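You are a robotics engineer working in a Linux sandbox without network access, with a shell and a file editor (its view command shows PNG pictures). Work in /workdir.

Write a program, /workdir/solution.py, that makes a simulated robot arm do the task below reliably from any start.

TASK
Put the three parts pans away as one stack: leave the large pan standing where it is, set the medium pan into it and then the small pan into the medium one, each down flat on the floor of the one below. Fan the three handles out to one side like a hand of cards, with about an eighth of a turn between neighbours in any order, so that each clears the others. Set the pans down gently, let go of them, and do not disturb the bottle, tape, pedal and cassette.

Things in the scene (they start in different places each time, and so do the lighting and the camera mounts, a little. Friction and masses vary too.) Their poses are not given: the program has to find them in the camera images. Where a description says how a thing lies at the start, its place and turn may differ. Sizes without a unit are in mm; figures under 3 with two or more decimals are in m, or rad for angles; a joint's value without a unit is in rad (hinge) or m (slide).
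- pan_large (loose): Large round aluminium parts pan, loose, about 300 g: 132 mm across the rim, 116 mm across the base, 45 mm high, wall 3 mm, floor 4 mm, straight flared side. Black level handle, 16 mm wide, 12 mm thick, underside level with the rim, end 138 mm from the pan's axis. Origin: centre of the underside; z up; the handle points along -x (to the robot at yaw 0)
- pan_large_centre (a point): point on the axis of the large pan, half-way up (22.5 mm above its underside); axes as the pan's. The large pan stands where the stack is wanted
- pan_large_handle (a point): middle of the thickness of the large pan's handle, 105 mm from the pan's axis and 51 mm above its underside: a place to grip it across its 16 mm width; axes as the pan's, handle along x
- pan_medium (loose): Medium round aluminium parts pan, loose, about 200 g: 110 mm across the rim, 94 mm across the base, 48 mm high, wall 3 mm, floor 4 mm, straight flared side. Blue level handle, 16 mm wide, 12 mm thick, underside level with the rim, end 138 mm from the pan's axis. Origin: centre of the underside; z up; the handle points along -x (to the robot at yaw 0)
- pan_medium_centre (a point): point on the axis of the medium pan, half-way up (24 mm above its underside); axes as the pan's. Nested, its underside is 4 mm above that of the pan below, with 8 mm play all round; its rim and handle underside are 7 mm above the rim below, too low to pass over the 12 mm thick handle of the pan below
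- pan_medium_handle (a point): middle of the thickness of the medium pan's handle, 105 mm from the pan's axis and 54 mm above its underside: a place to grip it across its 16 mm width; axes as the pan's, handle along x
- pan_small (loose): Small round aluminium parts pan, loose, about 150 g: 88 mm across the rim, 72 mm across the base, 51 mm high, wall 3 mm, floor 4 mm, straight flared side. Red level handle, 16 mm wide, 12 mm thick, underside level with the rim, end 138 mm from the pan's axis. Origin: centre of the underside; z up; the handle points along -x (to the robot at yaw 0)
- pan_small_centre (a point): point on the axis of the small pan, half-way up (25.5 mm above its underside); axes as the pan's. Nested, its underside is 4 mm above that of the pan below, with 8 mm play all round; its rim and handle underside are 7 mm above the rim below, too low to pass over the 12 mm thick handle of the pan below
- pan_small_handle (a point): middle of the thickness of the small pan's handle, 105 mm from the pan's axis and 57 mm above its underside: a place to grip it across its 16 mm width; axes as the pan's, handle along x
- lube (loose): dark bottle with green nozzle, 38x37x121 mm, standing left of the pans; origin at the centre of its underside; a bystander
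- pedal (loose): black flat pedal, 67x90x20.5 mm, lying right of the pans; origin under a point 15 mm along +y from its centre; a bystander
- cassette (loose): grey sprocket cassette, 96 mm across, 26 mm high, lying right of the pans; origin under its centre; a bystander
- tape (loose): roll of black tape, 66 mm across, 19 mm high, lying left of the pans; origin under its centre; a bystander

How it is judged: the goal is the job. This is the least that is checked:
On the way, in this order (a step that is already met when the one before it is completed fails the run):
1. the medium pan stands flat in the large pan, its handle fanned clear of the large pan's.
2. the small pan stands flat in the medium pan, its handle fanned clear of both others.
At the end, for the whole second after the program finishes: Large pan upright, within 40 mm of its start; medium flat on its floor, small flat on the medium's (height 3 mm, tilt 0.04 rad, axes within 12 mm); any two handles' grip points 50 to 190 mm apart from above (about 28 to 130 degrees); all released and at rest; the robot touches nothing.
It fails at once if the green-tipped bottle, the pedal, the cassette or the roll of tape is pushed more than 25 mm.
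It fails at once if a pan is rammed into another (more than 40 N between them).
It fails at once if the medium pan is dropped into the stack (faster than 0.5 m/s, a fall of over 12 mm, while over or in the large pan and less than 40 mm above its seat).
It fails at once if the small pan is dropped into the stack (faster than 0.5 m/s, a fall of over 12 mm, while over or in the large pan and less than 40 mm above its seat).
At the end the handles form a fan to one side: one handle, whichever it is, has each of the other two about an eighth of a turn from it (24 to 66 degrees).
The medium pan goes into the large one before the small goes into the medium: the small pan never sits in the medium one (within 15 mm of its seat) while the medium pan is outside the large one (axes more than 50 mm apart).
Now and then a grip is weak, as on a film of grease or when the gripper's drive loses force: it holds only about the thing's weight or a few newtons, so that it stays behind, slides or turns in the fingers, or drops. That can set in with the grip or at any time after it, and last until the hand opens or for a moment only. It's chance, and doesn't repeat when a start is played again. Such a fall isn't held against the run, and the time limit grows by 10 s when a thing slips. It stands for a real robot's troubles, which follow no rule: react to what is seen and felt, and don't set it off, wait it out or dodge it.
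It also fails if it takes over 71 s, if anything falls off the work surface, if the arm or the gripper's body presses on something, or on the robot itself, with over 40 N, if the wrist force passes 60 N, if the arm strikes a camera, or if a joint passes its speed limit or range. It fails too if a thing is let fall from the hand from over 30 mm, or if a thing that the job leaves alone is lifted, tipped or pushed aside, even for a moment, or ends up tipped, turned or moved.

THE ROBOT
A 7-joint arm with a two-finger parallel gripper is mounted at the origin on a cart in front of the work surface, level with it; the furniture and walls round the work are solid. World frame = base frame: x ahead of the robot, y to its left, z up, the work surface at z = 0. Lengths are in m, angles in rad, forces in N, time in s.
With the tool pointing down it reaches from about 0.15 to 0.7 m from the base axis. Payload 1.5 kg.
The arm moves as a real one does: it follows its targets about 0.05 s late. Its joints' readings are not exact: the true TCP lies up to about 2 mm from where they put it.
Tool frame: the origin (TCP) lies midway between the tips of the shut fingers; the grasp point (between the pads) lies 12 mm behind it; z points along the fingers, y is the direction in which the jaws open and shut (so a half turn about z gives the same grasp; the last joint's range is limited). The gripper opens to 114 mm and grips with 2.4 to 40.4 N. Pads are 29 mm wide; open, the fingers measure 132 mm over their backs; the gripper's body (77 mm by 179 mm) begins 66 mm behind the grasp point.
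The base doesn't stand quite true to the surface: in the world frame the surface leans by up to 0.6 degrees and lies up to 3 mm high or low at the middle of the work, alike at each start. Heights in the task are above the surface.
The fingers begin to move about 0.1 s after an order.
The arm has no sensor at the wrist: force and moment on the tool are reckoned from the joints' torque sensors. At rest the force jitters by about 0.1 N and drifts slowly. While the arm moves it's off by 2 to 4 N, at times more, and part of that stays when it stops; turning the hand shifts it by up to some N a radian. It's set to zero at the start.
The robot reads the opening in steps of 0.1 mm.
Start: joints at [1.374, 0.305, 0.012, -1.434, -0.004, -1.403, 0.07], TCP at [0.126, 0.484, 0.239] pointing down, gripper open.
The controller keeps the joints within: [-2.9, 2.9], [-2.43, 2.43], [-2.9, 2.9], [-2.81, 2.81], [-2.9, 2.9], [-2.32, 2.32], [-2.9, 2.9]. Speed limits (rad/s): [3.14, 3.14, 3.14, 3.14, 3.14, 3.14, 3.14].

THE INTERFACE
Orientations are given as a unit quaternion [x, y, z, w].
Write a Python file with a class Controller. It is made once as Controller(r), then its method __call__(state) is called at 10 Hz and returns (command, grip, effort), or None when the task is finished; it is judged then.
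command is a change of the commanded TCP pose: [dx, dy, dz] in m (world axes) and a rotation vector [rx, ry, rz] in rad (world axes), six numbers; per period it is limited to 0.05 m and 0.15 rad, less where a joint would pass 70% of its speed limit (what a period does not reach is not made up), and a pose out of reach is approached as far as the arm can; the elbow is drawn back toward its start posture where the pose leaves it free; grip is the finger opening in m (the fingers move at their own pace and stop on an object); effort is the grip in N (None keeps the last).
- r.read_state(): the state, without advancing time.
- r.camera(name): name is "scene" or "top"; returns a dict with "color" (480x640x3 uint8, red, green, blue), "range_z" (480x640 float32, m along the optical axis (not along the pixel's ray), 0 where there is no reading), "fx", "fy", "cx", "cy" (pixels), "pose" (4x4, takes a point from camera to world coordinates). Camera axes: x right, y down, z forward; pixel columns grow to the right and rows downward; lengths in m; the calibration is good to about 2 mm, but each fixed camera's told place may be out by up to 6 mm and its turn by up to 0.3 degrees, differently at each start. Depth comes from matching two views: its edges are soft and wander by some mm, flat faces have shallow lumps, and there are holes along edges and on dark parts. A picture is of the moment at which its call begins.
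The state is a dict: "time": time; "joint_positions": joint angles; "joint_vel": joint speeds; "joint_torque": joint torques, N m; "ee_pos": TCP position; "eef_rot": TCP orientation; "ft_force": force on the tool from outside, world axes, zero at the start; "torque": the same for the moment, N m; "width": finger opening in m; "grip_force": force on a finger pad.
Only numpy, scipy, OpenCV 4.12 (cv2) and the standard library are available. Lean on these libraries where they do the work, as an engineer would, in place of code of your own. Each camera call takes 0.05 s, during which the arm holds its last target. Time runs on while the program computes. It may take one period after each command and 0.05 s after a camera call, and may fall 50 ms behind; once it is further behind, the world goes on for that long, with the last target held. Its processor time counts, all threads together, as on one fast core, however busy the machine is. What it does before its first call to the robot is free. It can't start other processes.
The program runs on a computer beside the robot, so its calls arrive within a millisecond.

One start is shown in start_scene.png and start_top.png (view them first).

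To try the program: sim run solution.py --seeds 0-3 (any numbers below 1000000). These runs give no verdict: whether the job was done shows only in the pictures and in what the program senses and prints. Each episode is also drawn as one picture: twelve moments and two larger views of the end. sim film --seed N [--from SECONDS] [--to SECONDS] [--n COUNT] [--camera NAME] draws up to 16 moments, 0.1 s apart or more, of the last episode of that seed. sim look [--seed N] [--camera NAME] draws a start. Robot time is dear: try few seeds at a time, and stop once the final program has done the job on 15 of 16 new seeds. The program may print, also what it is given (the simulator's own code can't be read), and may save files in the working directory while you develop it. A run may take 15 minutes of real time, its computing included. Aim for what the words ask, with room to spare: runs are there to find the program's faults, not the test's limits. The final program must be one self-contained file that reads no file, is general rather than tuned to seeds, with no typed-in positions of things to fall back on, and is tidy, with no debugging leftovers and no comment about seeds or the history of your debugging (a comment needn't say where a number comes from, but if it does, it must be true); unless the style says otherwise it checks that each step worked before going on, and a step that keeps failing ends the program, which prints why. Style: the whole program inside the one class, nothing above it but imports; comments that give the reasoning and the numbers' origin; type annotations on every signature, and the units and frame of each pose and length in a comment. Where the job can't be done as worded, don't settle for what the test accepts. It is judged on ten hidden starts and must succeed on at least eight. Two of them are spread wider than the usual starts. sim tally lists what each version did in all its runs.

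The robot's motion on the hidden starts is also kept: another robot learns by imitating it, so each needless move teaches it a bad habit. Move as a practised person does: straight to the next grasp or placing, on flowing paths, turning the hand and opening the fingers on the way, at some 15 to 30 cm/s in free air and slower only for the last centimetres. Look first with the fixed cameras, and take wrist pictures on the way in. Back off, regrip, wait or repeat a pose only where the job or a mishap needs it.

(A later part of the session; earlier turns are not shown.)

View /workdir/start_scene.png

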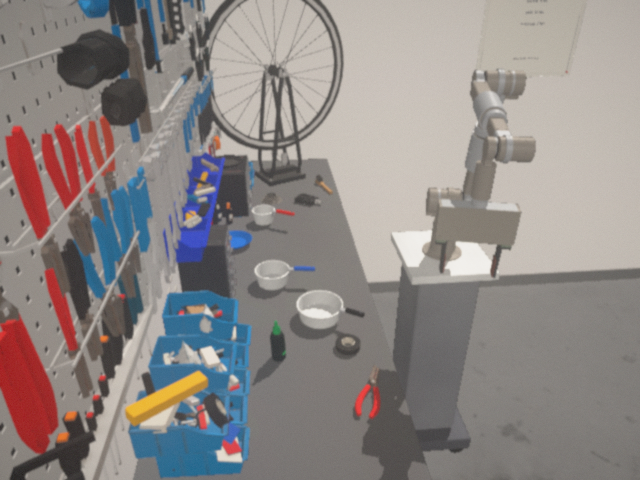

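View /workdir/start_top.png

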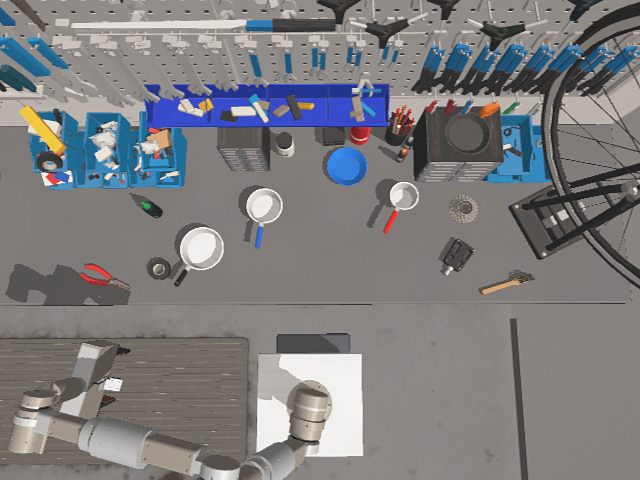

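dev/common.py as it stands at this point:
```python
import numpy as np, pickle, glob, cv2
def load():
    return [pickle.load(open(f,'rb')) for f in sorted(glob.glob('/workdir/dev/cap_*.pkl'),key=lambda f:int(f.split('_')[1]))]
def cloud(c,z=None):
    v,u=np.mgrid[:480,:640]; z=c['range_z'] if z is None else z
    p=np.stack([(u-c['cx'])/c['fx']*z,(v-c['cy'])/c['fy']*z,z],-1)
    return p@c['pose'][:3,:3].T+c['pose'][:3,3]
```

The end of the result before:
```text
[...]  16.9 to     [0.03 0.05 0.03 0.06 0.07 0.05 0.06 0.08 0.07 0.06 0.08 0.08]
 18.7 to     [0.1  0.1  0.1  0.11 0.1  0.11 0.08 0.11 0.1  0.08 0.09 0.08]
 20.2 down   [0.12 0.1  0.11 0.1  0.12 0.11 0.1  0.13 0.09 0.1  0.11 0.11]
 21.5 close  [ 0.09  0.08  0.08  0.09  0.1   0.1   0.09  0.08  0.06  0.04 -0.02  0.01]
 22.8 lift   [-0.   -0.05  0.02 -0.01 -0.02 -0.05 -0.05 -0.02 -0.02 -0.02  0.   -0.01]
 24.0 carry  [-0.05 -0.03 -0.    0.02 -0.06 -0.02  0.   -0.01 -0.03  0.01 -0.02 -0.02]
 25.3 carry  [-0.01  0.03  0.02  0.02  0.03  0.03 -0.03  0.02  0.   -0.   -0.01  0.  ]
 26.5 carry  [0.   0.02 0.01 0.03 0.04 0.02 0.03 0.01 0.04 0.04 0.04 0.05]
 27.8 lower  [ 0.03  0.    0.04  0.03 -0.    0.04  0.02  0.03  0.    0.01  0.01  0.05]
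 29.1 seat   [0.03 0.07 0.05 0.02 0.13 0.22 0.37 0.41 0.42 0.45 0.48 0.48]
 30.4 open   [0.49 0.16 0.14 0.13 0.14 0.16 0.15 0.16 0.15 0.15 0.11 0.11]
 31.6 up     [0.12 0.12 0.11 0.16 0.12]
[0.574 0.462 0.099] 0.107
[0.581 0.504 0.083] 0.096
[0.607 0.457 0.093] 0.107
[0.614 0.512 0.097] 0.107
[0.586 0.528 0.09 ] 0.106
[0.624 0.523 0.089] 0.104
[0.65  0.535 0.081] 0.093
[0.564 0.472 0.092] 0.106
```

```bash
cd /workdir; cat > solution.py <<'E'
from __future__ import annotations

from collections.abc import Callable, Generator
from typing import Any

import cv2
import numpy as np
from scipy.optimize import differential_evolution
from scipy.spatial.transform import Rotation


class Controller:
    """Nests the medium and the small pan in the large one and fans their handles.

    Units are m, rad, s and N. Poses are in the world (base) frame:
      hand pose  [x, y, z, yaw, pitch]: the TCP; at pitch 0 the fingers point down and
                 the jaws shut across the direction `yaw`.
      pan pose   [x, y, z, yaw, pitch, roll]: the centre of the rim; the handle points
                 along the pan's -x; a positive pitch lowers the side away from it.
      hold       [reach, side, droop]: the pan in the hand. Its axis lies `reach` along
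                 and `side` across the handle from the pads, and it is pitched by
                 `droop` about the jaws' axis.
    The job is one generator that yields a command in each control period.
    """

    # The pans, from the task's description (m).
    LARGE, MEDIUM, SMALL = 0, 1, 2
    NAMES = ("large", "medium", "small")
    RIM = (0.066, 0.055, 0.044)
    BASE = (0.058, 0.047, 0.036)
    HEIGHT = (0.045, 0.048, 0.051)
    FLOOR = 0.004
    HANDLE_END = 0.138
    HANDLE_THICK = 0.012
    FAN = np.pi / 4

    # Grip distance from the pan's axis (m). Near, so that the weight has little lever to
    # turn the pan in the pads, but with the 29 mm pads 9 mm outside the rim below.
    REACH = (0.0, 0.090, 0.084)
    # The pads take the middle of the handle 9 mm above the tips (m), which puts the tips
    # 3 mm under it: the surface's height is only known to 3 mm.
    PAD_RISE = 0.009
    # Opening (m): 17 mm each side of the handle for the cameras' error, and still 20 mm
    # from the next handle of the fan.
    OPEN = 0.050
    EFFORT = 40.0  # N, all the gripper has: the pan hangs on the pads' twisting friction

    HOME = (0.126, 0.484, 0.239)  # m, world: the TCP target that the arm starts with
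    PERIOD = 0.1  # s
    SPEED = 0.28  # m/s in free air
    TOUCH_SPEED = 0.022  # m/s: a 2 mm step in each period, so that contact is felt early
    ACCEL = 0.7  # m/s^2, along and across the path
    TURN_LENGTH = 0.22  # m of path counted per rad: 0.13 rad a period at SPEED, limit 0.15

    # The errors of the tool's force and moment come from the same joint sensors and go
    # together like a force this far (m) behind the TCP (regression on a logged run).
    # About that point the moment is good to 0.015 N m; a held pan makes 0.11 to 0.17.
    WRIST_LEVER = 0.166
    LOAD_STEP = 0.07  # N m: half a pan

    # Plan-view grid of the bench (m, world), covering the arm's reach.
    CELL = 0.002
    CORNER = np.array([0.1, -0.8])
    CELLS = (400, 800)

    TRIES = 4  # grasps of one pan before giving up

    class Failure(Exception):
        """A step that cannot be made to work; the message says why."""

    def __init__(self, r: Any) -> None:
        self.robot = r
        self.state: dict = {}
        self.target = np.zeros(5)  # hand pose last commanded
        self.opening = self.OPEN
        self.moments: list[float] = []  # N m about the jaws' axis, one for each period
        self.pushes: list[float] = []  # N, upward force on the tool, one for each period
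        self.camera_shift = {"top": np.zeros(3), "scene": np.zeros(3)}  # m, world
        self.surface = np.zeros(3)  # z = surface . (x, y, 1)
        self.clutter = np.zeros(self.CELLS, np.float32)  # m, world z of all but the pans
        self.pans = np.zeros((3, 6))  # pan poses, as last seen
        self.hold = np.zeros(3)
        self.job = self._job()

    def __call__(self, state: dict) -> tuple[list[float], float, float] | None:
        self.state = state
        to_tool = Rotation.from_quat(state["eef_rot"]).inv()
        force, moment = to_tool.apply([state["ft_force"], state["torque"]])
        self.moments.append(moment[1] - self.WRIST_LEVER * force[0])
        self.pushes.append(state["ft_force"][2])
        try:
            pose = next(self.job)
        except StopIteration:
            return None
        except self.Failure as why:
            print(f"Stopped: {why}")
            return None
        turn = (self._turn(pose) * self._turn(self.target).inv()).as_rotvec()
        command = [*(pose - self.target)[:3], *turn]
        self.target = pose.copy()
        return command, self.opening, self.EFFORT

    # ------------------------------------------------------------------ the job

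    def _job(self) -> Generator[np.ndarray, None, None]:
        """Stacks the pans in order; whatever goes wrong, it looks again and takes it up anew."""
        self.target = np.r_[self.HOME, self._hand(self.state)[3], 0.0]
        self._survey()
        tries = [0, 0, 0]
        pan = self.MEDIUM
        while pan is not None:
            tries[pan] += 1
            if tries[pan] > self.TRIES:
                raise self.Failure(f"the {self.NAMES[pan]} pan is not in place after {self.TRIES} tries")
            trouble = yield from self._stack(pan)
            if trouble is None and pan == self.MEDIUM:
                pan = self.SMALL  # the medium pan is checked once the arm is out of the way
                continue
            if trouble is None:
                yield from self._withdraw(0.07)
                if self._confirm(self.SMALL, self._pictures()):
                    break
                trouble = "the stack does not look right"
            print(f"{self.state['time']:.1f} s, {self.NAMES[pan]} pan: {trouble}; looking again")
            pan = yield from self._take_stock(pan)
        print("The pans are stacked and their handles fanned.")

    def _stack(self, pan: int) -> Generator[np.ndarray, None, str | None]:
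        """Takes a pan by its handle and sets it into the stack. Returns what went wrong, if anything."""
        trouble = yield from self._grasp(pan)
        if trouble is None:
            trouble = yield from self._carry(pan)
        yield from self._let_go()
        return trouble

    def _grasp(self, pan: int) -> Generator[np.ndarray, None, str | None]:
        """Comes down over the handle and shuts the fingers on it."""
        heights = self._height_map(range(3))
        self.hold, grasp = self._choose_grasp(pan)
        # The last 22 mm are straight down, from where the tips are 7 mm above the handle.
        path = self._route(grasp, heights, self._hand_points(), rise=0.022, drop=0.022)
        poses = self._timed(path)
        for pose in poses:
            yield pose
            low = pose[2] < grasp[2] + 0.04 and np.hypot(*(pose - grasp)[:2]) < 0.02
            if low and self._rise(self.pushes) > 9.0:  # N: twice the error of a moving arm
                return "the fingers came down on something"
        # The fingers start 0.1 s after the order and need 0.3 s: the arm settles meanwhile.
        self.opening = 0.0
        yield self.target
        if pan == self.SMALL and not self._confirm(self.MEDIUM, self._pictures()):
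            return "the medium pan does not look seated"
        self.unloaded = float(np.median(self.moments[-5:]))
        for _ in range(8):
            yield self.target
            if self._gripping():
                return None
        return "no firm grip on the handle"

    def _carry(self, pan: int) -> Generator[np.ndarray, None, str | None]:
        """Carries the held pan to the stack and lowers it until it stands."""
        seat = self._choose_seat(pan)
        for _ in range(3):
            trouble = yield from self._fly(pan, seat)
            if trouble is None or self._over(seat):
                goal = self._hand_for(seat, self.hold)
                yield from self._feel_down(goal[2] - 0.010)
                # Standing less than 12 mm high, the pan is between the walls and can only settle.
                if self.state["ee_pos"][2] < goal[2] + 0.012:
                    return None
                trouble = "it stands on something above its seat"
            if not (yield from self._still_held(pan)):
                break
        if self.state["width"] > 0.008:
            yield from self._put_down(pan)
        return trouble

    def _fly(self, pan: int, seat: np.ndarray) -> Generator[np.ndarray, None, str | None]:
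        """Lifts the pan, swings it over and sinks it to 8 mm above the pan pose `seat`.

        On the way it feels for the pan's weight and looks how the pan sits in the hand.
        """
        goal = self._hand_for(seat, self.hold)
        others = self._height_map([p for p in range(3) if p != pan])
        # The drop is vertical from where the pan's underside is 5 mm above the rim below.
        path = self._route(goal + [0, 0, 0.008, 0, 0], others, self._loaded_points(pan),
                           rise=0.015, drop=self.HEIGHT[pan - 1] - self.FLOOR - 0.003)
        poses = self._timed(path, end_speed=self.TOUCH_SPEED)
        # The look comes late, when little turning is left to change the cameras' error in
        # the hand's frame, but before the pan overlaps the stack in the pictures.
        to_go = np.linalg.norm(poses[:, :2] - goal[:2], axis=1)
        lifted = int(np.argmax(poses[:, 2] > poses[0, 2] + 0.015)) + 2  # the arm is 2 periods behind
        look = max(lifted, int(np.argmax(to_go < 0.19)))
        views, shift, applied, loaded = [], np.zeros(5), np.zeros(5), []
        for i, pose in enumerate(poses):
            applied += np.clip(shift - applied, -0.003, 0.003)  # eased in at 3 mm a period
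            yield pose + applied
            if not self._gripping():
                return "the grip gave way"
            if i >= lifted:
                loaded.append(self.moments[-1])
                # The moment drifts by some 0.05 N m over a carry, so after the lift its
                # own recent past is the measure. One odd reading is not taken for a slip.
                level = np.median(loaded[-10:-2]) if len(loaded) > 4 else self.unloaded - 0.12
                if len(loaded) > 1 and min(loaded[-2:]) > level + self.LOAD_STEP:
                    return "its weight went off the hand"
            if i in (look, look + 1):  # one picture a period keeps the motion even
                views.append(self._picture("top" if i == look else "scene"))
            if i == look + 1:
                hold, seen = self._see_hold(pan, views, np.arange(-0.06, 0.19, 0.03))
                if not seen or abs(hold[2] - self.hold[2]) > 0.07:  # its far edge 10 mm low
                    return "it has moved in the fingers"
                self.hold[:2] = hold[:2]
                shift = self._hand_for(seat, self.hold) - goal
        return None

    def _feel_down(self, lowest: float) -> Generator[np.ndarray, None, None]:
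        """Lowers the hand until the pan stands firm, at most to the TCP height `lowest` (m, world)."""
        push, moment = np.median(self.pushes[-8:]), np.median(self.moments[-8:])
        while self.target[2] > lowest:
            yield self.target - [0, 0, self.TOUCH_SPEED * self.PERIOD, 0, 0]
            # The pan's weight and a few N more; the quieter moment vouches for the force.
            felt = self.pushes[-1] - push
            if felt > 9.0 or (felt > 4.0 and self.moments[-1] - moment > 0.2):
                # The target leads the arm: take back the lead so that the press stops growing.
                yield np.r_[self.target[:2], self.state["ee_pos"][2], self.target[3:]]
                return

    def _let_go(self) -> Generator[np.ndarray, None, None]:
        """Opens the fingers until they are 7 mm clear of the handle on each side."""
        self.opening = self.OPEN
        for _ in range(15):
            yield self.target
            if self.state["width"] > 0.030:
                return
        raise self.Failure("the gripper does not open")

    def _withdraw(self, back: float) -> Generator[np.ndarray, None, None]:
        """Lifts the hand off the handle and draws it `back` (m) toward the base, out of the view."""
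        distance = np.hypot(*self.target[:2])
        goal = np.r_[self.target[:2] * max(distance - back, 0.28) / distance,
                     self.target[2] + 0.07, self.target[3], 0.0]
        yield from self._timed(self._route(goal, self.clutter, self._hand_points(), rise=0.03, drop=0.0))

    # ------------------------------------------------------------------ mishaps

    def _gripping(self) -> bool:
        """Whether the pads press firmly on something as wide as a handle (16 mm)."""
        return 0.011 < self.state["width"] < 0.021 and self.state["grip_force"] > 0.6 * self.EFFORT

    def _over(self, seat: np.ndarray) -> bool:
        """Whether the held pan is within the 8 mm of play of the pan pose `seat`, seen from above."""
        return bool(np.hypot(*(self.target - self._hand_for(seat, self.hold))[:2]) < 0.008)

    def _still_held(self, pan: int) -> Generator[np.ndarray, None, bool]:
        """Halts, updates the hold by sight and says whether the pan can be carried on like that."""
        for _ in range(2):
            yield self.target
        if self.state["width"] < 0.008:
            return False
        hold, seen = self._see_hold(pan, self._pictures(), np.arange(-0.3, 1.4, 0.04))
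        if seen:
            self.hold = hold
        yield self.target
        hanging = np.mean(self.moments[-3:]) < self.unloaded - 0.05
        return bool(seen and hanging and self._gripping() and abs(hold[2]) < 0.35)

    def _put_down(self, pan: int) -> Generator[np.ndarray, None, None]:
        """Stands a pan that has turned in the fingers on the bench, to be gripped anew."""
        ahead = np.array([np.cos(self.target[3]), np.sin(self.target[3])])
        along, below = self.hold[0] + self.BASE[pan], self.HEIGHT[pan] + self.HANDLE_THICK / 2
        pitch = np.linspace(max(self.hold[2] + self.target[4], 0.0), 0.0, 20)
        lever = along * np.cos(pitch) - below * np.sin(pitch)
        arc = np.tile(self.target, (20, 1))
        arc[:, :2] -= np.outer(lever - lever[0], ahead)
        arc[:, 2] = self._level(arc[:, :2]) + along * np.sin(pitch) + below * np.cos(pitch) - self.PAD_RISE
        arc[:, 2] = np.minimum(arc[:, 2], self.target[2])
        push = np.median(self.pushes[-3:])
        for pose in self._timed(np.vstack([self.target, arc]), speed=0.08):
            yield pose
            if self.pushes[-1] - push > 12.0:
                break
        self.pans[pan, :2] = self.target[:2] + self.hold[0] * ahead

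    def _take_stock(self, lost: int) -> Generator[np.ndarray, None, int | None]:
        """Clears the view, finds the pans again and returns the next to stack (None if none is left)."""
        near = self.target[:2].copy()
        yield from self._withdraw(0.25)
        views = self._pictures()
        self._refit(self.LARGE, views, 0.04)
        for pan in range(self.MEDIUM, lost + 1):
            if not self._confirm(pan, views):
                self.pans[pan] = self._search(pan, views, near if pan == lost else self.pans[pan, :2])
                if not self._seated(pan):
                    return pan
        return self.SMALL if lost == self.MEDIUM else None

    def _seated(self, pan: int) -> bool:
        """Whether, as last seen, a pan stands flat in the one below with its handle in the fan."""
        pose, below = self.pans[pan], self.pans[pan - 1]
        apart = np.abs(self._wrap(pose[3] - self.pans[:pan, 3]))
        # The limits on height and tilt are what the cameras can tell apart from a good seat.
        return bool(np.hypot(*(pose - below)[:2]) < 0.011
                    and abs(pose[2] - self._nested(pan, below[:2])) < 0.006
                    and np.hypot(*pose[4:]) < 0.1
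                    and abs(apart.min() - self.FAN) < 0.25)

    # ------------------------------------------------------------------ choices

    def _choose_grasp(self, pan: int) -> tuple[np.ndarray, np.ndarray]:
        """The hold and hand pose for a pan: square to it, unless something tall stands by its handle."""
        pose = self.pans[pan]
        others = self._height_map([p for p in range(3) if p != pan])
        holds = [np.array([self.REACH[pan] + out, 0.0, lean])
                 for lean in (0.0, 0.3, -0.3) for out in (0.0, 0.012, 0.024)]
        hands = np.array([self._hand_for(pose, hold) for hold in holds])
        short = np.maximum(self._needed_z(hands, others, self._hand_points()) - hands[:, 2], 0.0)
        best = int(np.argmin(short))  # the first that is clear
        return holds[best], hands[best]

    def _choose_seat(self, pan: int) -> np.ndarray:
        """The pan pose in the stack, in the fan that is clear of the clutter and needs least turning."""
        large = self.pans[self.LARGE, 3]
        if pan == self.MEDIUM:
            fans = [large + self.FAN * side * np.array(steps)
                    for side in (1, -1) for steps in ((1, -1), (1, 2), (2, 1))]
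        else:
            apart = self._wrap(self.pans[self.MEDIUM, 3] - large)
            step = np.sign(apart) * self.FAN
            yaws = [apart / 2] if abs(apart) > 1.5 * self.FAN else [-step, apart + step]
            fans = [large + np.array([yaw]) for yaw in yaws]
        centre = self.pans[pan - 1, :2]
        options = []
        for fan in fans:
            seats, cost = [], 0.0
            for p, yaw in enumerate(fan, start=pan):
                seats.append(np.r_[centre, self._nested(p, centre), yaw, 0.0, 0.0])
                hand = self._hand_for(seats[-1], self.hold if p == pan else np.array([self.REACH[p], 0, 0]))
                blocked = self._needed_z(hand[None], self.clutter, self._hand_points())[0] - hand[2]
                # Turning costs 1 a radian; so do 2 mm of lacking room, 10 mm of stretch near
                # the arm's 0.7 m, and half a radian of wrist twist beyond a quarter turn.
                twist = abs(self._wrap(yaw - np.arctan2(hand[1], hand[0])))
                cost += (abs(self._wrap(yaw - self.pans[p, 3])) + max(blocked, 0.0) / 0.002
                         + max(np.hypot(*hand[:2]) - 0.66, 0.0) / 0.01 + max(twist - np.pi / 2, 0.0) / 0.5)
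            options.append((cost, seats[0]))
        return min(options, key=lambda option: option[0])[1]

    # ------------------------------------------------------------------ paths

    def _route(self, goal: np.ndarray, heights: np.ndarray, points: np.ndarray,
               rise: float, drop: float) -> np.ndarray:
        """Hand poses from the present target to `goal`: straight from above, an arch from the side.

        It begins with `rise` and ends with `drop` (m) of vertical travel, and keeps `points`
        (m, the hand's upright frame) clear of the height map in between.
        """
        start = self.target
        along = (1 - np.cos(np.linspace(0, np.pi, 81))) / 2  # dense at the ends, where it bends
        path = start + np.outer(along, goal - start)
        # The turn is done before the descent, and a tilted pan is levelled once it is up.
        path[:, 3:] = start[3:] + np.outer(self._ease(along / 0.9), (goal - start)[3:])
        need = self._needed_z(path, heights, points) + 0.010
        first, last = max(start[2] + rise, need[0]), max(goal[2] + drop, need[-1])
        crown = max(need.max(), min(first, last)) + 0.012
        if start[2] > crown:  # already high: no call to go up first
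            first = start[2]
        top = np.interp(along, [0, 1], [max(first, crown), max(last, crown)])
        path[:, 2] = top
        for end, s in ((first, along), (last, 1 - along)):
            # A parabola from the vertical into the top line, as long as fits over what is below.
            depth = max(crown - end, 0.0)
            for length in (0.5, 0.35, 0.25, 0.15, 0.1, 0.05, 0.01):
                dip = depth * (1 - np.sqrt(np.minimum(s / length, 1))) ** 2
                if np.all(top - dip >= need - 1e-6):
                    break
            path[:, 2] -= dip
        return np.vstack([start, path, goal])

    def _timed(self, path: np.ndarray, speed: float = SPEED, end_speed: float = 0.0) -> np.ndarray:
        """Samples a path of hand poses once a period, within `speed` (m/s) and ACCEL."""
        scale = np.array([1, 1, 1, self.TURN_LENGTH, self.TURN_LENGTH])
        steps = np.diff(path, axis=0) * scale
        lengths = np.maximum(np.linalg.norm(steps[:, :3], axis=1), np.linalg.norm(steps[:, 3:], axis=1))
        at = np.r_[0, np.cumsum(lengths + 1e-9)]
        s, ds = np.linspace(0, at[-1], int(at[-1] / 0.002) + 4, retstep=True)
        dense = np.stack([np.interp(s, at, column) for column in path.T], axis=1)
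        # The bend is taken over about a period's travel, which the arm rounds off anyway.
        heading = cv2.GaussianBlur(np.gradient(dense[:, :3], ds, axis=0), (1, 0), 0, sigmaY=4)
        bend = np.linalg.norm(np.gradient(heading, ds, axis=0), axis=1)
        v = np.minimum(speed, np.sqrt(self.ACCEL / (bend + 1e-9)))
        v = np.minimum(v, 0.04 + 3.5 * (s[-1] - s))  # easing off over the last 7 cm
        v[0], v[-1] = 0.0, end_speed
        v = np.sqrt(np.min(v ** 2 + 2 * self.ACCEL * np.abs(s[:, None] - s), axis=1))
        t = np.r_[0, np.cumsum(2 * ds / (v[1:] + v[:-1]))]
        ticks = np.linspace(0, t[-1], int(np.ceil(t[-1] / self.PERIOD)) + 1)[1:]
        return np.stack([np.interp(ticks, t, column) for column in dense.T], axis=1)

    def _needed_z(self, hands: np.ndarray, heights: np.ndarray, points: np.ndarray) -> np.ndarray:
        """For each hand pose, the TCP height (m, world) at which `points` would touch the height map."""
        offsets = points @ self._turn(hands).as_matrix().transpose(0, 2, 1)
        cells = np.rint((hands[:, None, :2] + offsets[..., :2] - self.CORNER) / self.CELL).astype(int)
        cells = np.clip(cells, 0, np.array(self.CELLS) - 1)
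        return np.max(heights[cells[..., 0], cells[..., 1]] - offsets[..., 2], axis=1)

    def _height_map(self, pans: Any) -> np.ndarray:
        """World z (m) of the clutter and of the given pans, these widened by 7 mm."""
        points = []
        for pan in pans:
            top = self._lattice((-self.HANDLE_END, -self.RIM[pan]), (-0.008, 0.008), self.HANDLE_THICK, 0.004)
            outline = np.vstack([self._ring(self.RIM[pan], 0.0, 90), top])
            points.append(self.pans[pan, :3] + self._turn(self.pans[pan]).apply(outline))
        return np.maximum(self.clutter, self._raster(np.vstack(points), 0.007))

    def _raster(self, points: np.ndarray, margin: float) -> np.ndarray:
        """The highest z of world points (m) within `margin` (m) of each cell of the grid."""
        cells = np.rint((points[:, :2] - self.CORNER) / self.CELL).astype(int)
        inside = np.all((cells >= 0) & (cells < self.CELLS), axis=1)
        heights = np.zeros(self.CELLS, np.float32)
        np.maximum.at(heights, tuple(cells[inside].T), points[inside, 2])
        size = 2 * round(margin / self.CELL) + 1
        return cv2.dilate(heights, cv2.getStructuringElement(cv2.MORPH_ELLIPSE, (size, size)))

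    def _hand_points(self) -> np.ndarray:
        """The underside of the open hand (m, the hand's upright frame: x to the pan, z up, at the TCP)."""
        finger = (self.OPEN / 2, self.OPEN / 2 + 0.009)
        return np.vstack([self._lattice((-0.0145, 0.0145), finger, 0.0, 0.01),
                          self._lattice((-0.0145, 0.0145), (-finger[1], -finger[0]), 0.0, 0.01),
                          self._lattice((-0.0145, 0.0145), (-0.008, 0.008), 0.015, 0.01),
                          self._lattice((-0.0385, 0.0385), (-0.0895, 0.0895), 0.078, 0.016),
                          # the bracket that the pictures show on the back of the body
                          self._lattice((-0.09, -0.0385), (-0.03, 0.03), 0.078, 0.016)])

    def _loaded_points(self, pan: int) -> np.ndarray:
        """The underside of the hand and the pan it holds (m, the hand's upright frame)."""
        base, rim, height = self.BASE[pan], self.RIM[pan], self.HEIGHT[pan]
        shell = np.vstack([self._ring(base * share, -height, 30) for share in (0.25, 0.5, 0.75, 1.0)]
                          + [self._ring((base + rim) / 2, -height / 2, 30), self._ring(rim, 0.0, 30),
                             self._lattice((-self.HANDLE_END, -rim), (-0.008, 0.008), 0.0, 0.016)])
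        pose = self._pans_in(np.zeros(5), self.hold[None])[0]
        return np.vstack([self._hand_points(), pose[:3] + self._turn(pose).apply(shell)])

    # ------------------------------------------------------------------ seeing

    def _survey(self) -> None:
        """Finds the bench, the pans and the clutter, and brings the two cameras to agree."""
        top, scene = self._pictures()
        cloud = self._cloud(top)
        # The arm waits beside the bench; what lies beyond its hand is the work.
        cloud = cloud[(cloud[:, 0] > self.state["ee_pos"][0] + 0.12) & (np.hypot(*cloud[:, :2].T) < 0.9)]
        plane = np.zeros(3)
        rows = np.c_[cloud[::4, :2], np.ones(len(cloud[::4]))]
        for band in (0.025, 0.012, 0.007, 0.007):  # m, narrowing to twice the depth's lumps
            flat = np.abs(rows @ plane - cloud[::4, 2]) < band
            plane = np.linalg.lstsq(rows[flat], cloud[::4, 2][flat], rcond=None)[0]
        # Depth gives the lean well but the height only to 10 mm, where the task promises
        # 3 mm at the middle of the work.
        middle = np.median(rows[flat], axis=0)
        self.surface = plane - [0, 0, plane @ middle]
        cloud[:, 2] -= plane @ middle
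        for pan in range(3):
            self.pans[pan] = self._find_standing(pan, top)

        # Each camera is out by its own 5 to 10 mm, so the truth is likelier between them.
        # The scene camera looks along y at a slant, and counts for less that way.
        shifts = self._grid(np.arange(-0.03, 0.031, 0.002), np.arange(-0.04, 0.041, 0.003), *[[0.0]] * 4)
        score = sum(self._evidence(pan, self.pans[pan] + shifts, scene) for pan in range(3))
        gap = self._peak(shifts, score)[:3]
        self.camera_shift["top"] = gap * [0.5, 0.25, 0.0]
        self.camera_shift["scene"] = self.camera_shift["top"] - gap
        self.pans[:, :3] += self.camera_shift["top"]
        cloud += self.camera_shift["top"]

        height = cloud[:, 2] - self._level(cloud[:, :2])
        keep = height > 0.012
        for pan, pose in enumerate(self.pans):
            x, y, _ = self._turn(pose).inv().apply(cloud - pose[:3]).T
            handle = (x < 0) & (x > -self.HANDLE_END - 0.02) & (np.abs(y) < 0.025)
            keep &= ~((handle | (np.hypot(x, y) < self.RIM[pan] + 0.018)) & (height < 0.078))
        # Soft depth shaves thin tops: the 121 mm bottle read as low as 93 mm.
        cloud[:, 2] += 0.3 * height
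        self.clutter = self._raster(cloud[keep], 0.010)

    def _find_standing(self, pan: int, top: dict) -> np.ndarray:
        """The pose of a pan standing on the bench, clear of the larger ones, in a top view."""
        plan = self.CORNER + self.CELL * np.moveaxis(np.indices(self.CELLS), 0, -1)
        pixels, _ = self._project(top, np.dstack([plan, self._level(plan) + self.HEIGHT[pan]]))
        rims = np.minimum(cv2.remap(top["rim"], pixels, None, cv2.INTER_LINEAR), 0.5)
        # Matched filter: a bright ring of the rim's size with nothing bright 8 mm outside it.
        off = np.hypot(*np.mgrid[-40:41, -40:41]) * self.CELL - (self.RIM[pan] - 0.001)
        ring, halo = np.exp(-(off / 0.002) ** 2), np.exp(-((off - 0.008) / 0.002) ** 2)
        match = cv2.filter2D(rims, -1, (ring / ring.sum() - halo / halo.sum()).astype(np.float32))
        for larger in range(pan):
            match[np.linalg.norm(plan - self.pans[larger, :2], axis=2) < self.RIM[larger] + 0.03] = -1.0
        for _ in range(4):  # a round thing without the right handle is not the pan
            centre = plan[np.unravel_index(match.argmax(), match.shape)]
            pose = np.r_[centre, self._level(centre) + self.HEIGHT[pan], 0.0, 0.0, 0.0]
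            pose = self._fit_level(pan, pose, [top], 0.004, np.pi)
            if self._visible_match(pan, pose, [top]):
                return pose
            match[np.linalg.norm(plan - centre, axis=2) < 0.03] = -1.0
        raise self.Failure(f"cannot find the {self.NAMES[pan]} pan")

    def _fit_level(self, pan: int, pose: np.ndarray, views: list[dict], span: float, turn: float) -> np.ndarray:
        """The best pose for a level pan within `span` (m) and `turn` (rad) of `pose`."""
        for half, step in ((span, 0.002), (0.003, 0.0006)):
            moves = np.arange(-half, half + 1e-9, step)
            poses = pose + self._grid(moves, moves, *[[0.0]] * 4)
            pose = self._peak(poses, sum(self._cues(pan, poses, view)[0].sum(axis=1) for view in views))
        poses = pose + self._grid(*[[0.0]] * 3, np.arange(-turn, turn, 0.015), [0.0], [0.0])
        score = sum(self._cues(pan, poses, view)[1].sum(axis=1) for view in views)
        return self._peak(poses, score) if score.max() > 3.0 else pose  # a hidden handle tells nothing

    def _refit(self, pan: int, views: list[dict], span: float) -> bool:
        """Updates the pose of a level pan that may have moved by `span` (m); False if it isn't there."""
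        pose = self._fit_level(pan, self.pans[pan], views, span, 0.3 + 10 * span)
        found = self._visible_match(pan, pose, views)
        if found:
            self.pans[pan] = pose
        return found

    def _confirm(self, top_pan: int, views: list[dict]) -> bool:
        """Whether the views show a pan seated in the stack; updates it and the pan below."""
        self._refit(top_pan - 1, views, 0.008)
        return self._refit(top_pan, views, 0.012) and self._seated(top_pan)

    def _see_hold(self, pan: int, views: list[dict], droops: np.ndarray) -> tuple[np.ndarray, bool]:
        """The hold that best explains the views, trying `droops` (rad) more, and whether it fits."""
        moves = np.arange(-0.012, 0.0121, 0.003)
        holds = self.hold + self._grid(moves, moves, droops)
        for _ in range(2):
            score = sum(self._evidence(pan, self._pans_in(view["hand"], holds), view) for view in views)
            # Where the arm hides the pan from one camera, the hold as planned decides.
            score -= np.sum(((holds - self.hold)[:, :2] / 0.006) ** 2, axis=1) / 2
            hold = self._peak(holds, score)
            fine = np.linspace(-1, 1, 7)
            holds = hold + self._grid(0.003 * fine, 0.003 * fine, 0.03 * fine)
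        seen = any(self._visible_match(pan, self._pans_in(view["hand"], hold[None])[0], [view]) for view in views)
        return hold, seen

    def _search(self, pan: int, views: list[dict], near: np.ndarray) -> np.ndarray:
        """The pose of a pan that came down, perhaps leaning on another, by `near` (x, y in m, world)."""
        top = views[0]
        rng = np.random.default_rng(0)
        rays = self._rays(top)[self._handle_cue(pan, top) > 0.5]
        eye = top["pose"][:3, 3]
        count = 40000
        # Guesses: some point of the handle lies on the ray of a pixel of its colour.
        spots = eye + rays * ((0.06 - eye[2]) / rays[:, 2:])
        cells = np.clip((spots[:, :2] - self.CORNER) / self.CELL, 0, np.array(self.CELLS) - 1).astype(int)
        rays = rays[(np.linalg.norm(spots[:, :2] - near, axis=1) < 0.25) & (self.clutter[tuple(cells.T)] < 0.06)]
        if len(rays) == 0:
            raise self.Failure(f"the {self.NAMES[pan]} pan's handle is nowhere to be seen")
        rays = rays[rng.integers(len(rays), size=count)]
        spots = eye + rays * ((rng.uniform(0.005, 0.12, (count, 1)) - eye[2]) / rays[:, 2:])
        poses = np.c_[spots, rng.uniform(-np.pi, np.pi, count), rng.normal(0, 0.25, (count, 2)).clip(-0.8, 0.8)]
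        reach = np.outer(rng.uniform(self.RIM[pan] + 0.015, self.HANDLE_END, count), [1, 0, 0])
        poses[:, :3] += self._turn(poses).apply(reach - [0, 0, 0.009])

        def misfit(columns: np.ndarray) -> np.ndarray:
            return -sum(self._evidence(pan, columns.T, view) for view in views)

        costs = np.concatenate([misfit(part.T) for part in np.array_split(poses, 8)])
        best = poses[np.argsort(costs)[:150]]
        bounds = np.c_[best.min(axis=0), best.max(axis=0)] + np.outer([0.02] * 3 + [0.3] * 3, [-1, 1])
        pose = differential_evolution(misfit, bounds, init=best, maxiter=120, tol=1e-3, polish=False,
                                      strategy="randtobest1bin", recombination=0.9,
                                      vectorized=True, updating="deferred", rng=rng).x
        if not self._visible_match(pan, pose, views):
            raise self.Failure(f"the {self.NAMES[pan]} pan is not lying in a way that I can pick up")
        pose[3] = self._wrap(pose[3])
        return pose

    def _visible_match(self, pan: int, pose: np.ndarray, views: list[dict]) -> bool:
        """Whether rim and handle show where a pan pose puts them, as far as the arm leaves them in sight."""
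        rim, handle, rim_seen, handle_seen = np.sum(
            [[cue.sum() for cue in self._cues(pan, pose[None], view)] for view in views], axis=0)
        return bool(rim_seen >= 10 and rim > 0.35 * rim_seen and handle >= 0.35 * (handle_seen - 3))

    def _evidence(self, pan: int, poses: np.ndarray, view: dict) -> np.ndarray:
        """How many of the model's rim and handle points a view bears out, for each pan pose."""
        rim, handle, _, _ = self._cues(pan, poses, view)
        return rim.sum(axis=1) + handle.sum(axis=1)

    def _cues(self, pan: int, poses: np.ndarray, view: dict) -> tuple[np.ndarray, ...]:
        """For each pan pose: the cues (0 to 1) at 48 rim and 12 handle points, and which are in sight."""
        line = np.linspace(-self.RIM[pan] - 0.018, 0.005 - self.HANDLE_END, 12)  # past the bare neck
        model = np.vstack([self._ring(self.RIM[pan] - 0.001, 0.0, 48), np.c_[line, 0 * line, 0 * line + 0.009]])
        points = poses[:, None, :3] + model @ self._turn(poses).as_matrix().transpose(0, 2, 1)
        pixels, distance = self._project(view, points)
        depth = cv2.remap(view["range_z"], pixels, None, cv2.INTER_NEAREST)
        seen = (depth == 0) | (depth > distance - 0.045)  # else something stands in front
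        rim = cv2.remap(view["rim"], pixels, None, cv2.INTER_LINEAR) * seen
        handle = cv2.remap(self._handle_cue(pan, view), pixels, None, cv2.INTER_LINEAR) * seen
        return rim[:, :48], handle[:, 48:], seen[:, :48], seen[:, 48:]

    def _handle_cue(self, pan: int, view: dict) -> np.ndarray:
        """An image (0 to 1) of a pan's handle colour, blurred so that it peaks on the handle's middle."""
        if pan not in view:
            red, green, blue = cv2.split(view["color"].astype(np.float32))
            if pan == self.LARGE:
                # Black is told from shadow by standing at about a handle's height.
                value = cv2.max(cv2.max(red, green), blue)
                z = view["pose"][2, 3] + view["range_z"] * self._rays(view)[..., 2]
                raised = (np.abs(z - 0.05) < 0.03) | (view["range_z"] == 0)
                cue = (0.75 - value / np.median(value[::4, ::4])) / 0.3 * raised
            else:
                # A ratio, so that a handle in the arm's shadow keeps its colour.
                own, rest = (blue, cv2.max(red, green)) if pan == self.MEDIUM else (red, cv2.max(green, blue))
                cue = ((own - rest) / (own + 20) - 0.12) / 0.2
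            view[pan] = cv2.GaussianBlur(np.clip(cue, 0, 1).astype(np.float32), (0, 0), 1.2)
        return view[pan]

    def _pictures(self) -> list[dict]:
        """A top and a scene view."""
        return [self._picture("top"), self._picture("scene")]

    def _picture(self, name: str) -> dict:
        """A camera's picture with its corrected pose, the hand pose of that moment and the rim cue."""
        hand = self._hand(self.robot.read_state())
        view = dict(self.robot.camera(name), hand=hand)
        view["pose"] = np.array(view["pose"])
        view["pose"][:3, 3] += self.camera_shift[name]
        # A rim is a thin white line. It stood out by about 75 grey levels in the top
        # pictures and by about 30 in the softer ones of the scene camera.
        red, green, blue = cv2.split(view["color"])
        lines = cv2.morphologyEx(cv2.min(cv2.min(red, green), blue), cv2.MORPH_TOPHAT,
                                 cv2.getStructuringElement(cv2.MORPH_ELLIPSE, (5, 5)))
        view["rim"] = np.minimum(lines.astype(np.float32) / (80.0 if name == "top" else 35.0), 1.0)
        return view

    @staticmethod
    def _project(view: dict, points: np.ndarray) -> tuple[np.ndarray, np.ndarray]:
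        """Pixels (column, row) and depths (m) of world points (m)."""
        local = ((points - view["pose"][:3, 3]) @ view["pose"][:3, :3]).astype(np.float32)
        pixels = np.stack([local[..., 0] / local[..., 2] * view["fx"] + view["cx"],
                           local[..., 1] / local[..., 2] * view["fy"] + view["cy"]], axis=-1)
        return pixels.astype(np.float32, copy=False), local[..., 2]

    @staticmethod
    def _rays(view: dict) -> np.ndarray:
        """Each pixel's ray in world axes, scaled to 1 m of depth."""
        rows, columns = view["range_z"].shape
        right, down, ahead = view["pose"][:3, :3].T.astype(np.float32)
        x = ((np.arange(columns) - view["cx"]) / view["fx"]).astype(np.float32)
        y = ((np.arange(rows) - view["cy"]) / view["fy"]).astype(np.float32)
        return x[None, :, None] * right + (y[:, None, None] * down + ahead)

    def _cloud(self, view: dict) -> np.ndarray:
        """The world points (m) of the pixels that have a depth."""
        valid = view["range_z"] > 0
        return view["pose"][:3, 3] + self._rays(view)[valid] * view["range_z"][valid][:, None]

    # ------------------------------------------------------------------ geometry

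    def _level(self, xy: np.ndarray) -> np.ndarray:
        """World z (m) of the bench at world x, y (m)."""
        return xy @ self.surface[:2] + self.surface[2]

    def _nested(self, pan: int, xy: np.ndarray) -> float:
        """World z (m) of a pan's rim in a stack at world x, y (m)."""
        return float(self._level(xy)) + pan * self.FLOOR + self.HEIGHT[pan]

    def _pans_in(self, hand: np.ndarray, holds: np.ndarray) -> np.ndarray:
        """The pan poses that a hand pose gives with each of the holds."""
        poses = np.zeros((len(holds), 6))
        poses[:, 3], poses[:, 4] = hand[3], hand[4] + holds[:, 2]
        pads = hand[:3] + self._turn(hand).apply([0, 0, self.PAD_RISE])
        poses[:, :3] = pads + self._turn(poses).apply(np.c_[holds[:, :2], np.full(len(holds), -self.HANDLE_THICK / 2)])
        return poses

    def _hand_for(self, pose: np.ndarray, hold: np.ndarray) -> np.ndarray:
        """The hand pose that puts a pan with this hold at a pan pose."""
        # The yaw is counted from the bearing, so that the wrist never turns the long way round.
        bearing = np.arctan2(pose[1], pose[0])
        hand = np.r_[0.0, 0.0, 0.0, bearing + self._wrap(pose[3] - bearing), pose[4] - hold[2]]
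        pads = pose[:3] - self._turn(pose).apply([hold[0], hold[1], -self.HANDLE_THICK / 2])
        hand[:3] = pads - self._turn(hand).apply([0, 0, self.PAD_RISE])
        return hand

    @staticmethod
    def _hand(state: dict) -> np.ndarray:
        """The measured hand pose."""
        x, y, z = Rotation.from_quat(state["eef_rot"]).apply([1, 0, 0])
        return np.r_[state["ee_pos"], np.arctan2(y, x), -np.arcsin(z)]

    @staticmethod
    def _turn(poses: np.ndarray) -> Rotation:
        """The rotation of one or more hand or pan poses."""
        return Rotation.from_euler("ZYX"[:poses.shape[-1] - 3], poses[..., 3:])

    @staticmethod
    def _rise(readings: list[float]) -> float:
        """How far the newest reading lies above those of the second before."""
        return readings[-1] - float(np.median(readings[-10:]))

    @staticmethod
    def _peak(candidates: np.ndarray, score: np.ndarray) -> np.ndarray:
        """The mean of the candidates near the best score, which is finer than their grid."""
        return np.average(candidates, axis=0, weights=np.exp(2.0 * (score - score.max())))

    @staticmethod
    def _grid(*axes: Any) -> np.ndarray:
        """Every combination of the axes' values, one to a row."""
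        return np.stack(np.meshgrid(*axes, indexing="ij"), axis=-1).reshape(-1, len(axes))

    def _lattice(self, x: tuple[float, float], y: tuple[float, float], z: float, step: float) -> np.ndarray:
        """Points at most `step` apart over a level rectangle (all in m)."""
        return self._grid(*[np.linspace(a, b, int(np.ceil((b - a) / step)) + 1) for a, b in (x, y)], [z])

    @staticmethod
    def _ring(radius: float, z: float, count: int) -> np.ndarray:
        """Points on a level circle about the z axis (m)."""
        angles = np.linspace(0, 2 * np.pi, count, endpoint=False)
        return np.c_[radius * np.cos(angles), radius * np.sin(angles), np.full(count, z)]

    @staticmethod
    def _ease(share: np.ndarray) -> np.ndarray:
        """A smooth step from 0 to 1."""
        share = np.clip(share, 0, 1)
        return share * share * (3 - 2 * share)

    @staticmethod
    def _wrap(angle: Any) -> Any:
        """An angle (rad) brought into -pi to pi."""
        return (angle + np.pi) % (2 * np.pi) - np.pi
E
python3 - <<'E'
s=open('/workdir/solution.py').read()
s=s.replace("""                if self.state["ee_pos"][2] < goal[2] + 0.012:
""","""                if self.state["ee_pos"][2] < goal[2] + 0.012:
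                    self.pans[pan] = seat
""").replace("""        self.hold = np.zeros(3)
""","""        self.hold = np.zeros(3)
        self.unloaded = 0.0  # N m, the moment just before the pan was gripped
""")
open('/workdir/solution.py','w').write(s)
E
cd dev; cat > off.py <<'E'
import sys,time;sys.path.insert(0,'/workdir')
from common import *
from solution import Controller
np.set_printoptions(suppress=True,linewidth=200,precision=3)
class R:
    def __init__(s,d):s.d=d
    def read_state(s):return s.d['state']
    def camera(s,n):return s.d[n][0]
import matplotlib;matplotlib.use('Agg');import matplotlib.pyplot as plt
fig,ax=plt.subplots(8,3,figsize=(20,22))
for k,d in enumerate(load()):
    c=Controller(R(d));c.state=d['state'];t=time.process_time();c.target=np.r_[c.HOME,1.318,0];c._survey();print('t',time.process_time()-t,c.camera_shift,c.surface)
    v=c._pictures()
    for p in range(3):print(c.pans[p],[[round(float(x.sum()),1) for x in c._cues(p,c.pans[p][None],w)] for w in v])
    ax[k,0].imshow(c._height_map(range(3))[::-1,::-1],vmax=.15,extent=(.8,-.8,.1,.9))
    for p in(1,2):
        t=time.process_time()
        c.hold,g=c._choose_grasp(p);P=c._timed(c._route(g,c._height_map(range(3)),c._hand_points(),.022,.022));c.target=g
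        t1=time.process_time()-t
        seat=c._choose_seat(p);goal=c._hand_for(seat,c.hold)
        Q=c._timed(c._route(goal+[0,0,.008,0,0],c._height_map([q for q in range(3) if q!=p]),c._loaded_points(p),.015,.04),end_speed=.022);c.target=goal;c.pans[p]=seat
        print('  ',c.hold,seat,len(P),len(Q),round(t1,3))
        for X in(P,Q):
            ax[k,0].plot(X[:,1],X[:,0],'.-');ax[k,1].plot(np.linalg.norm(X[:,:2]-X[-1,:2],axis=1),X[:,2],'.-');ax[k,2].plot(np.linalg.norm(np.diff(X[:,:3],axis=0),axis=1)*10,'.-')
    ax[k,1].set_aspect(1)
plt.tight_layout();plt.savefig('../pics/off.png',dpi=80)
E
OMP_NUM_THREADS=1 python3 off.py
```

```text
Traceback (most recent call last):
  File "/workdir/dev/off.py", line 9, in <module>
    import matplotlib;matplotlib.use('Agg');import matplotlib.pyplot as plt
    ^^^^^^^^^^^^^^^^^
ModuleNotFoundError: No module named 'matplotlib'
```

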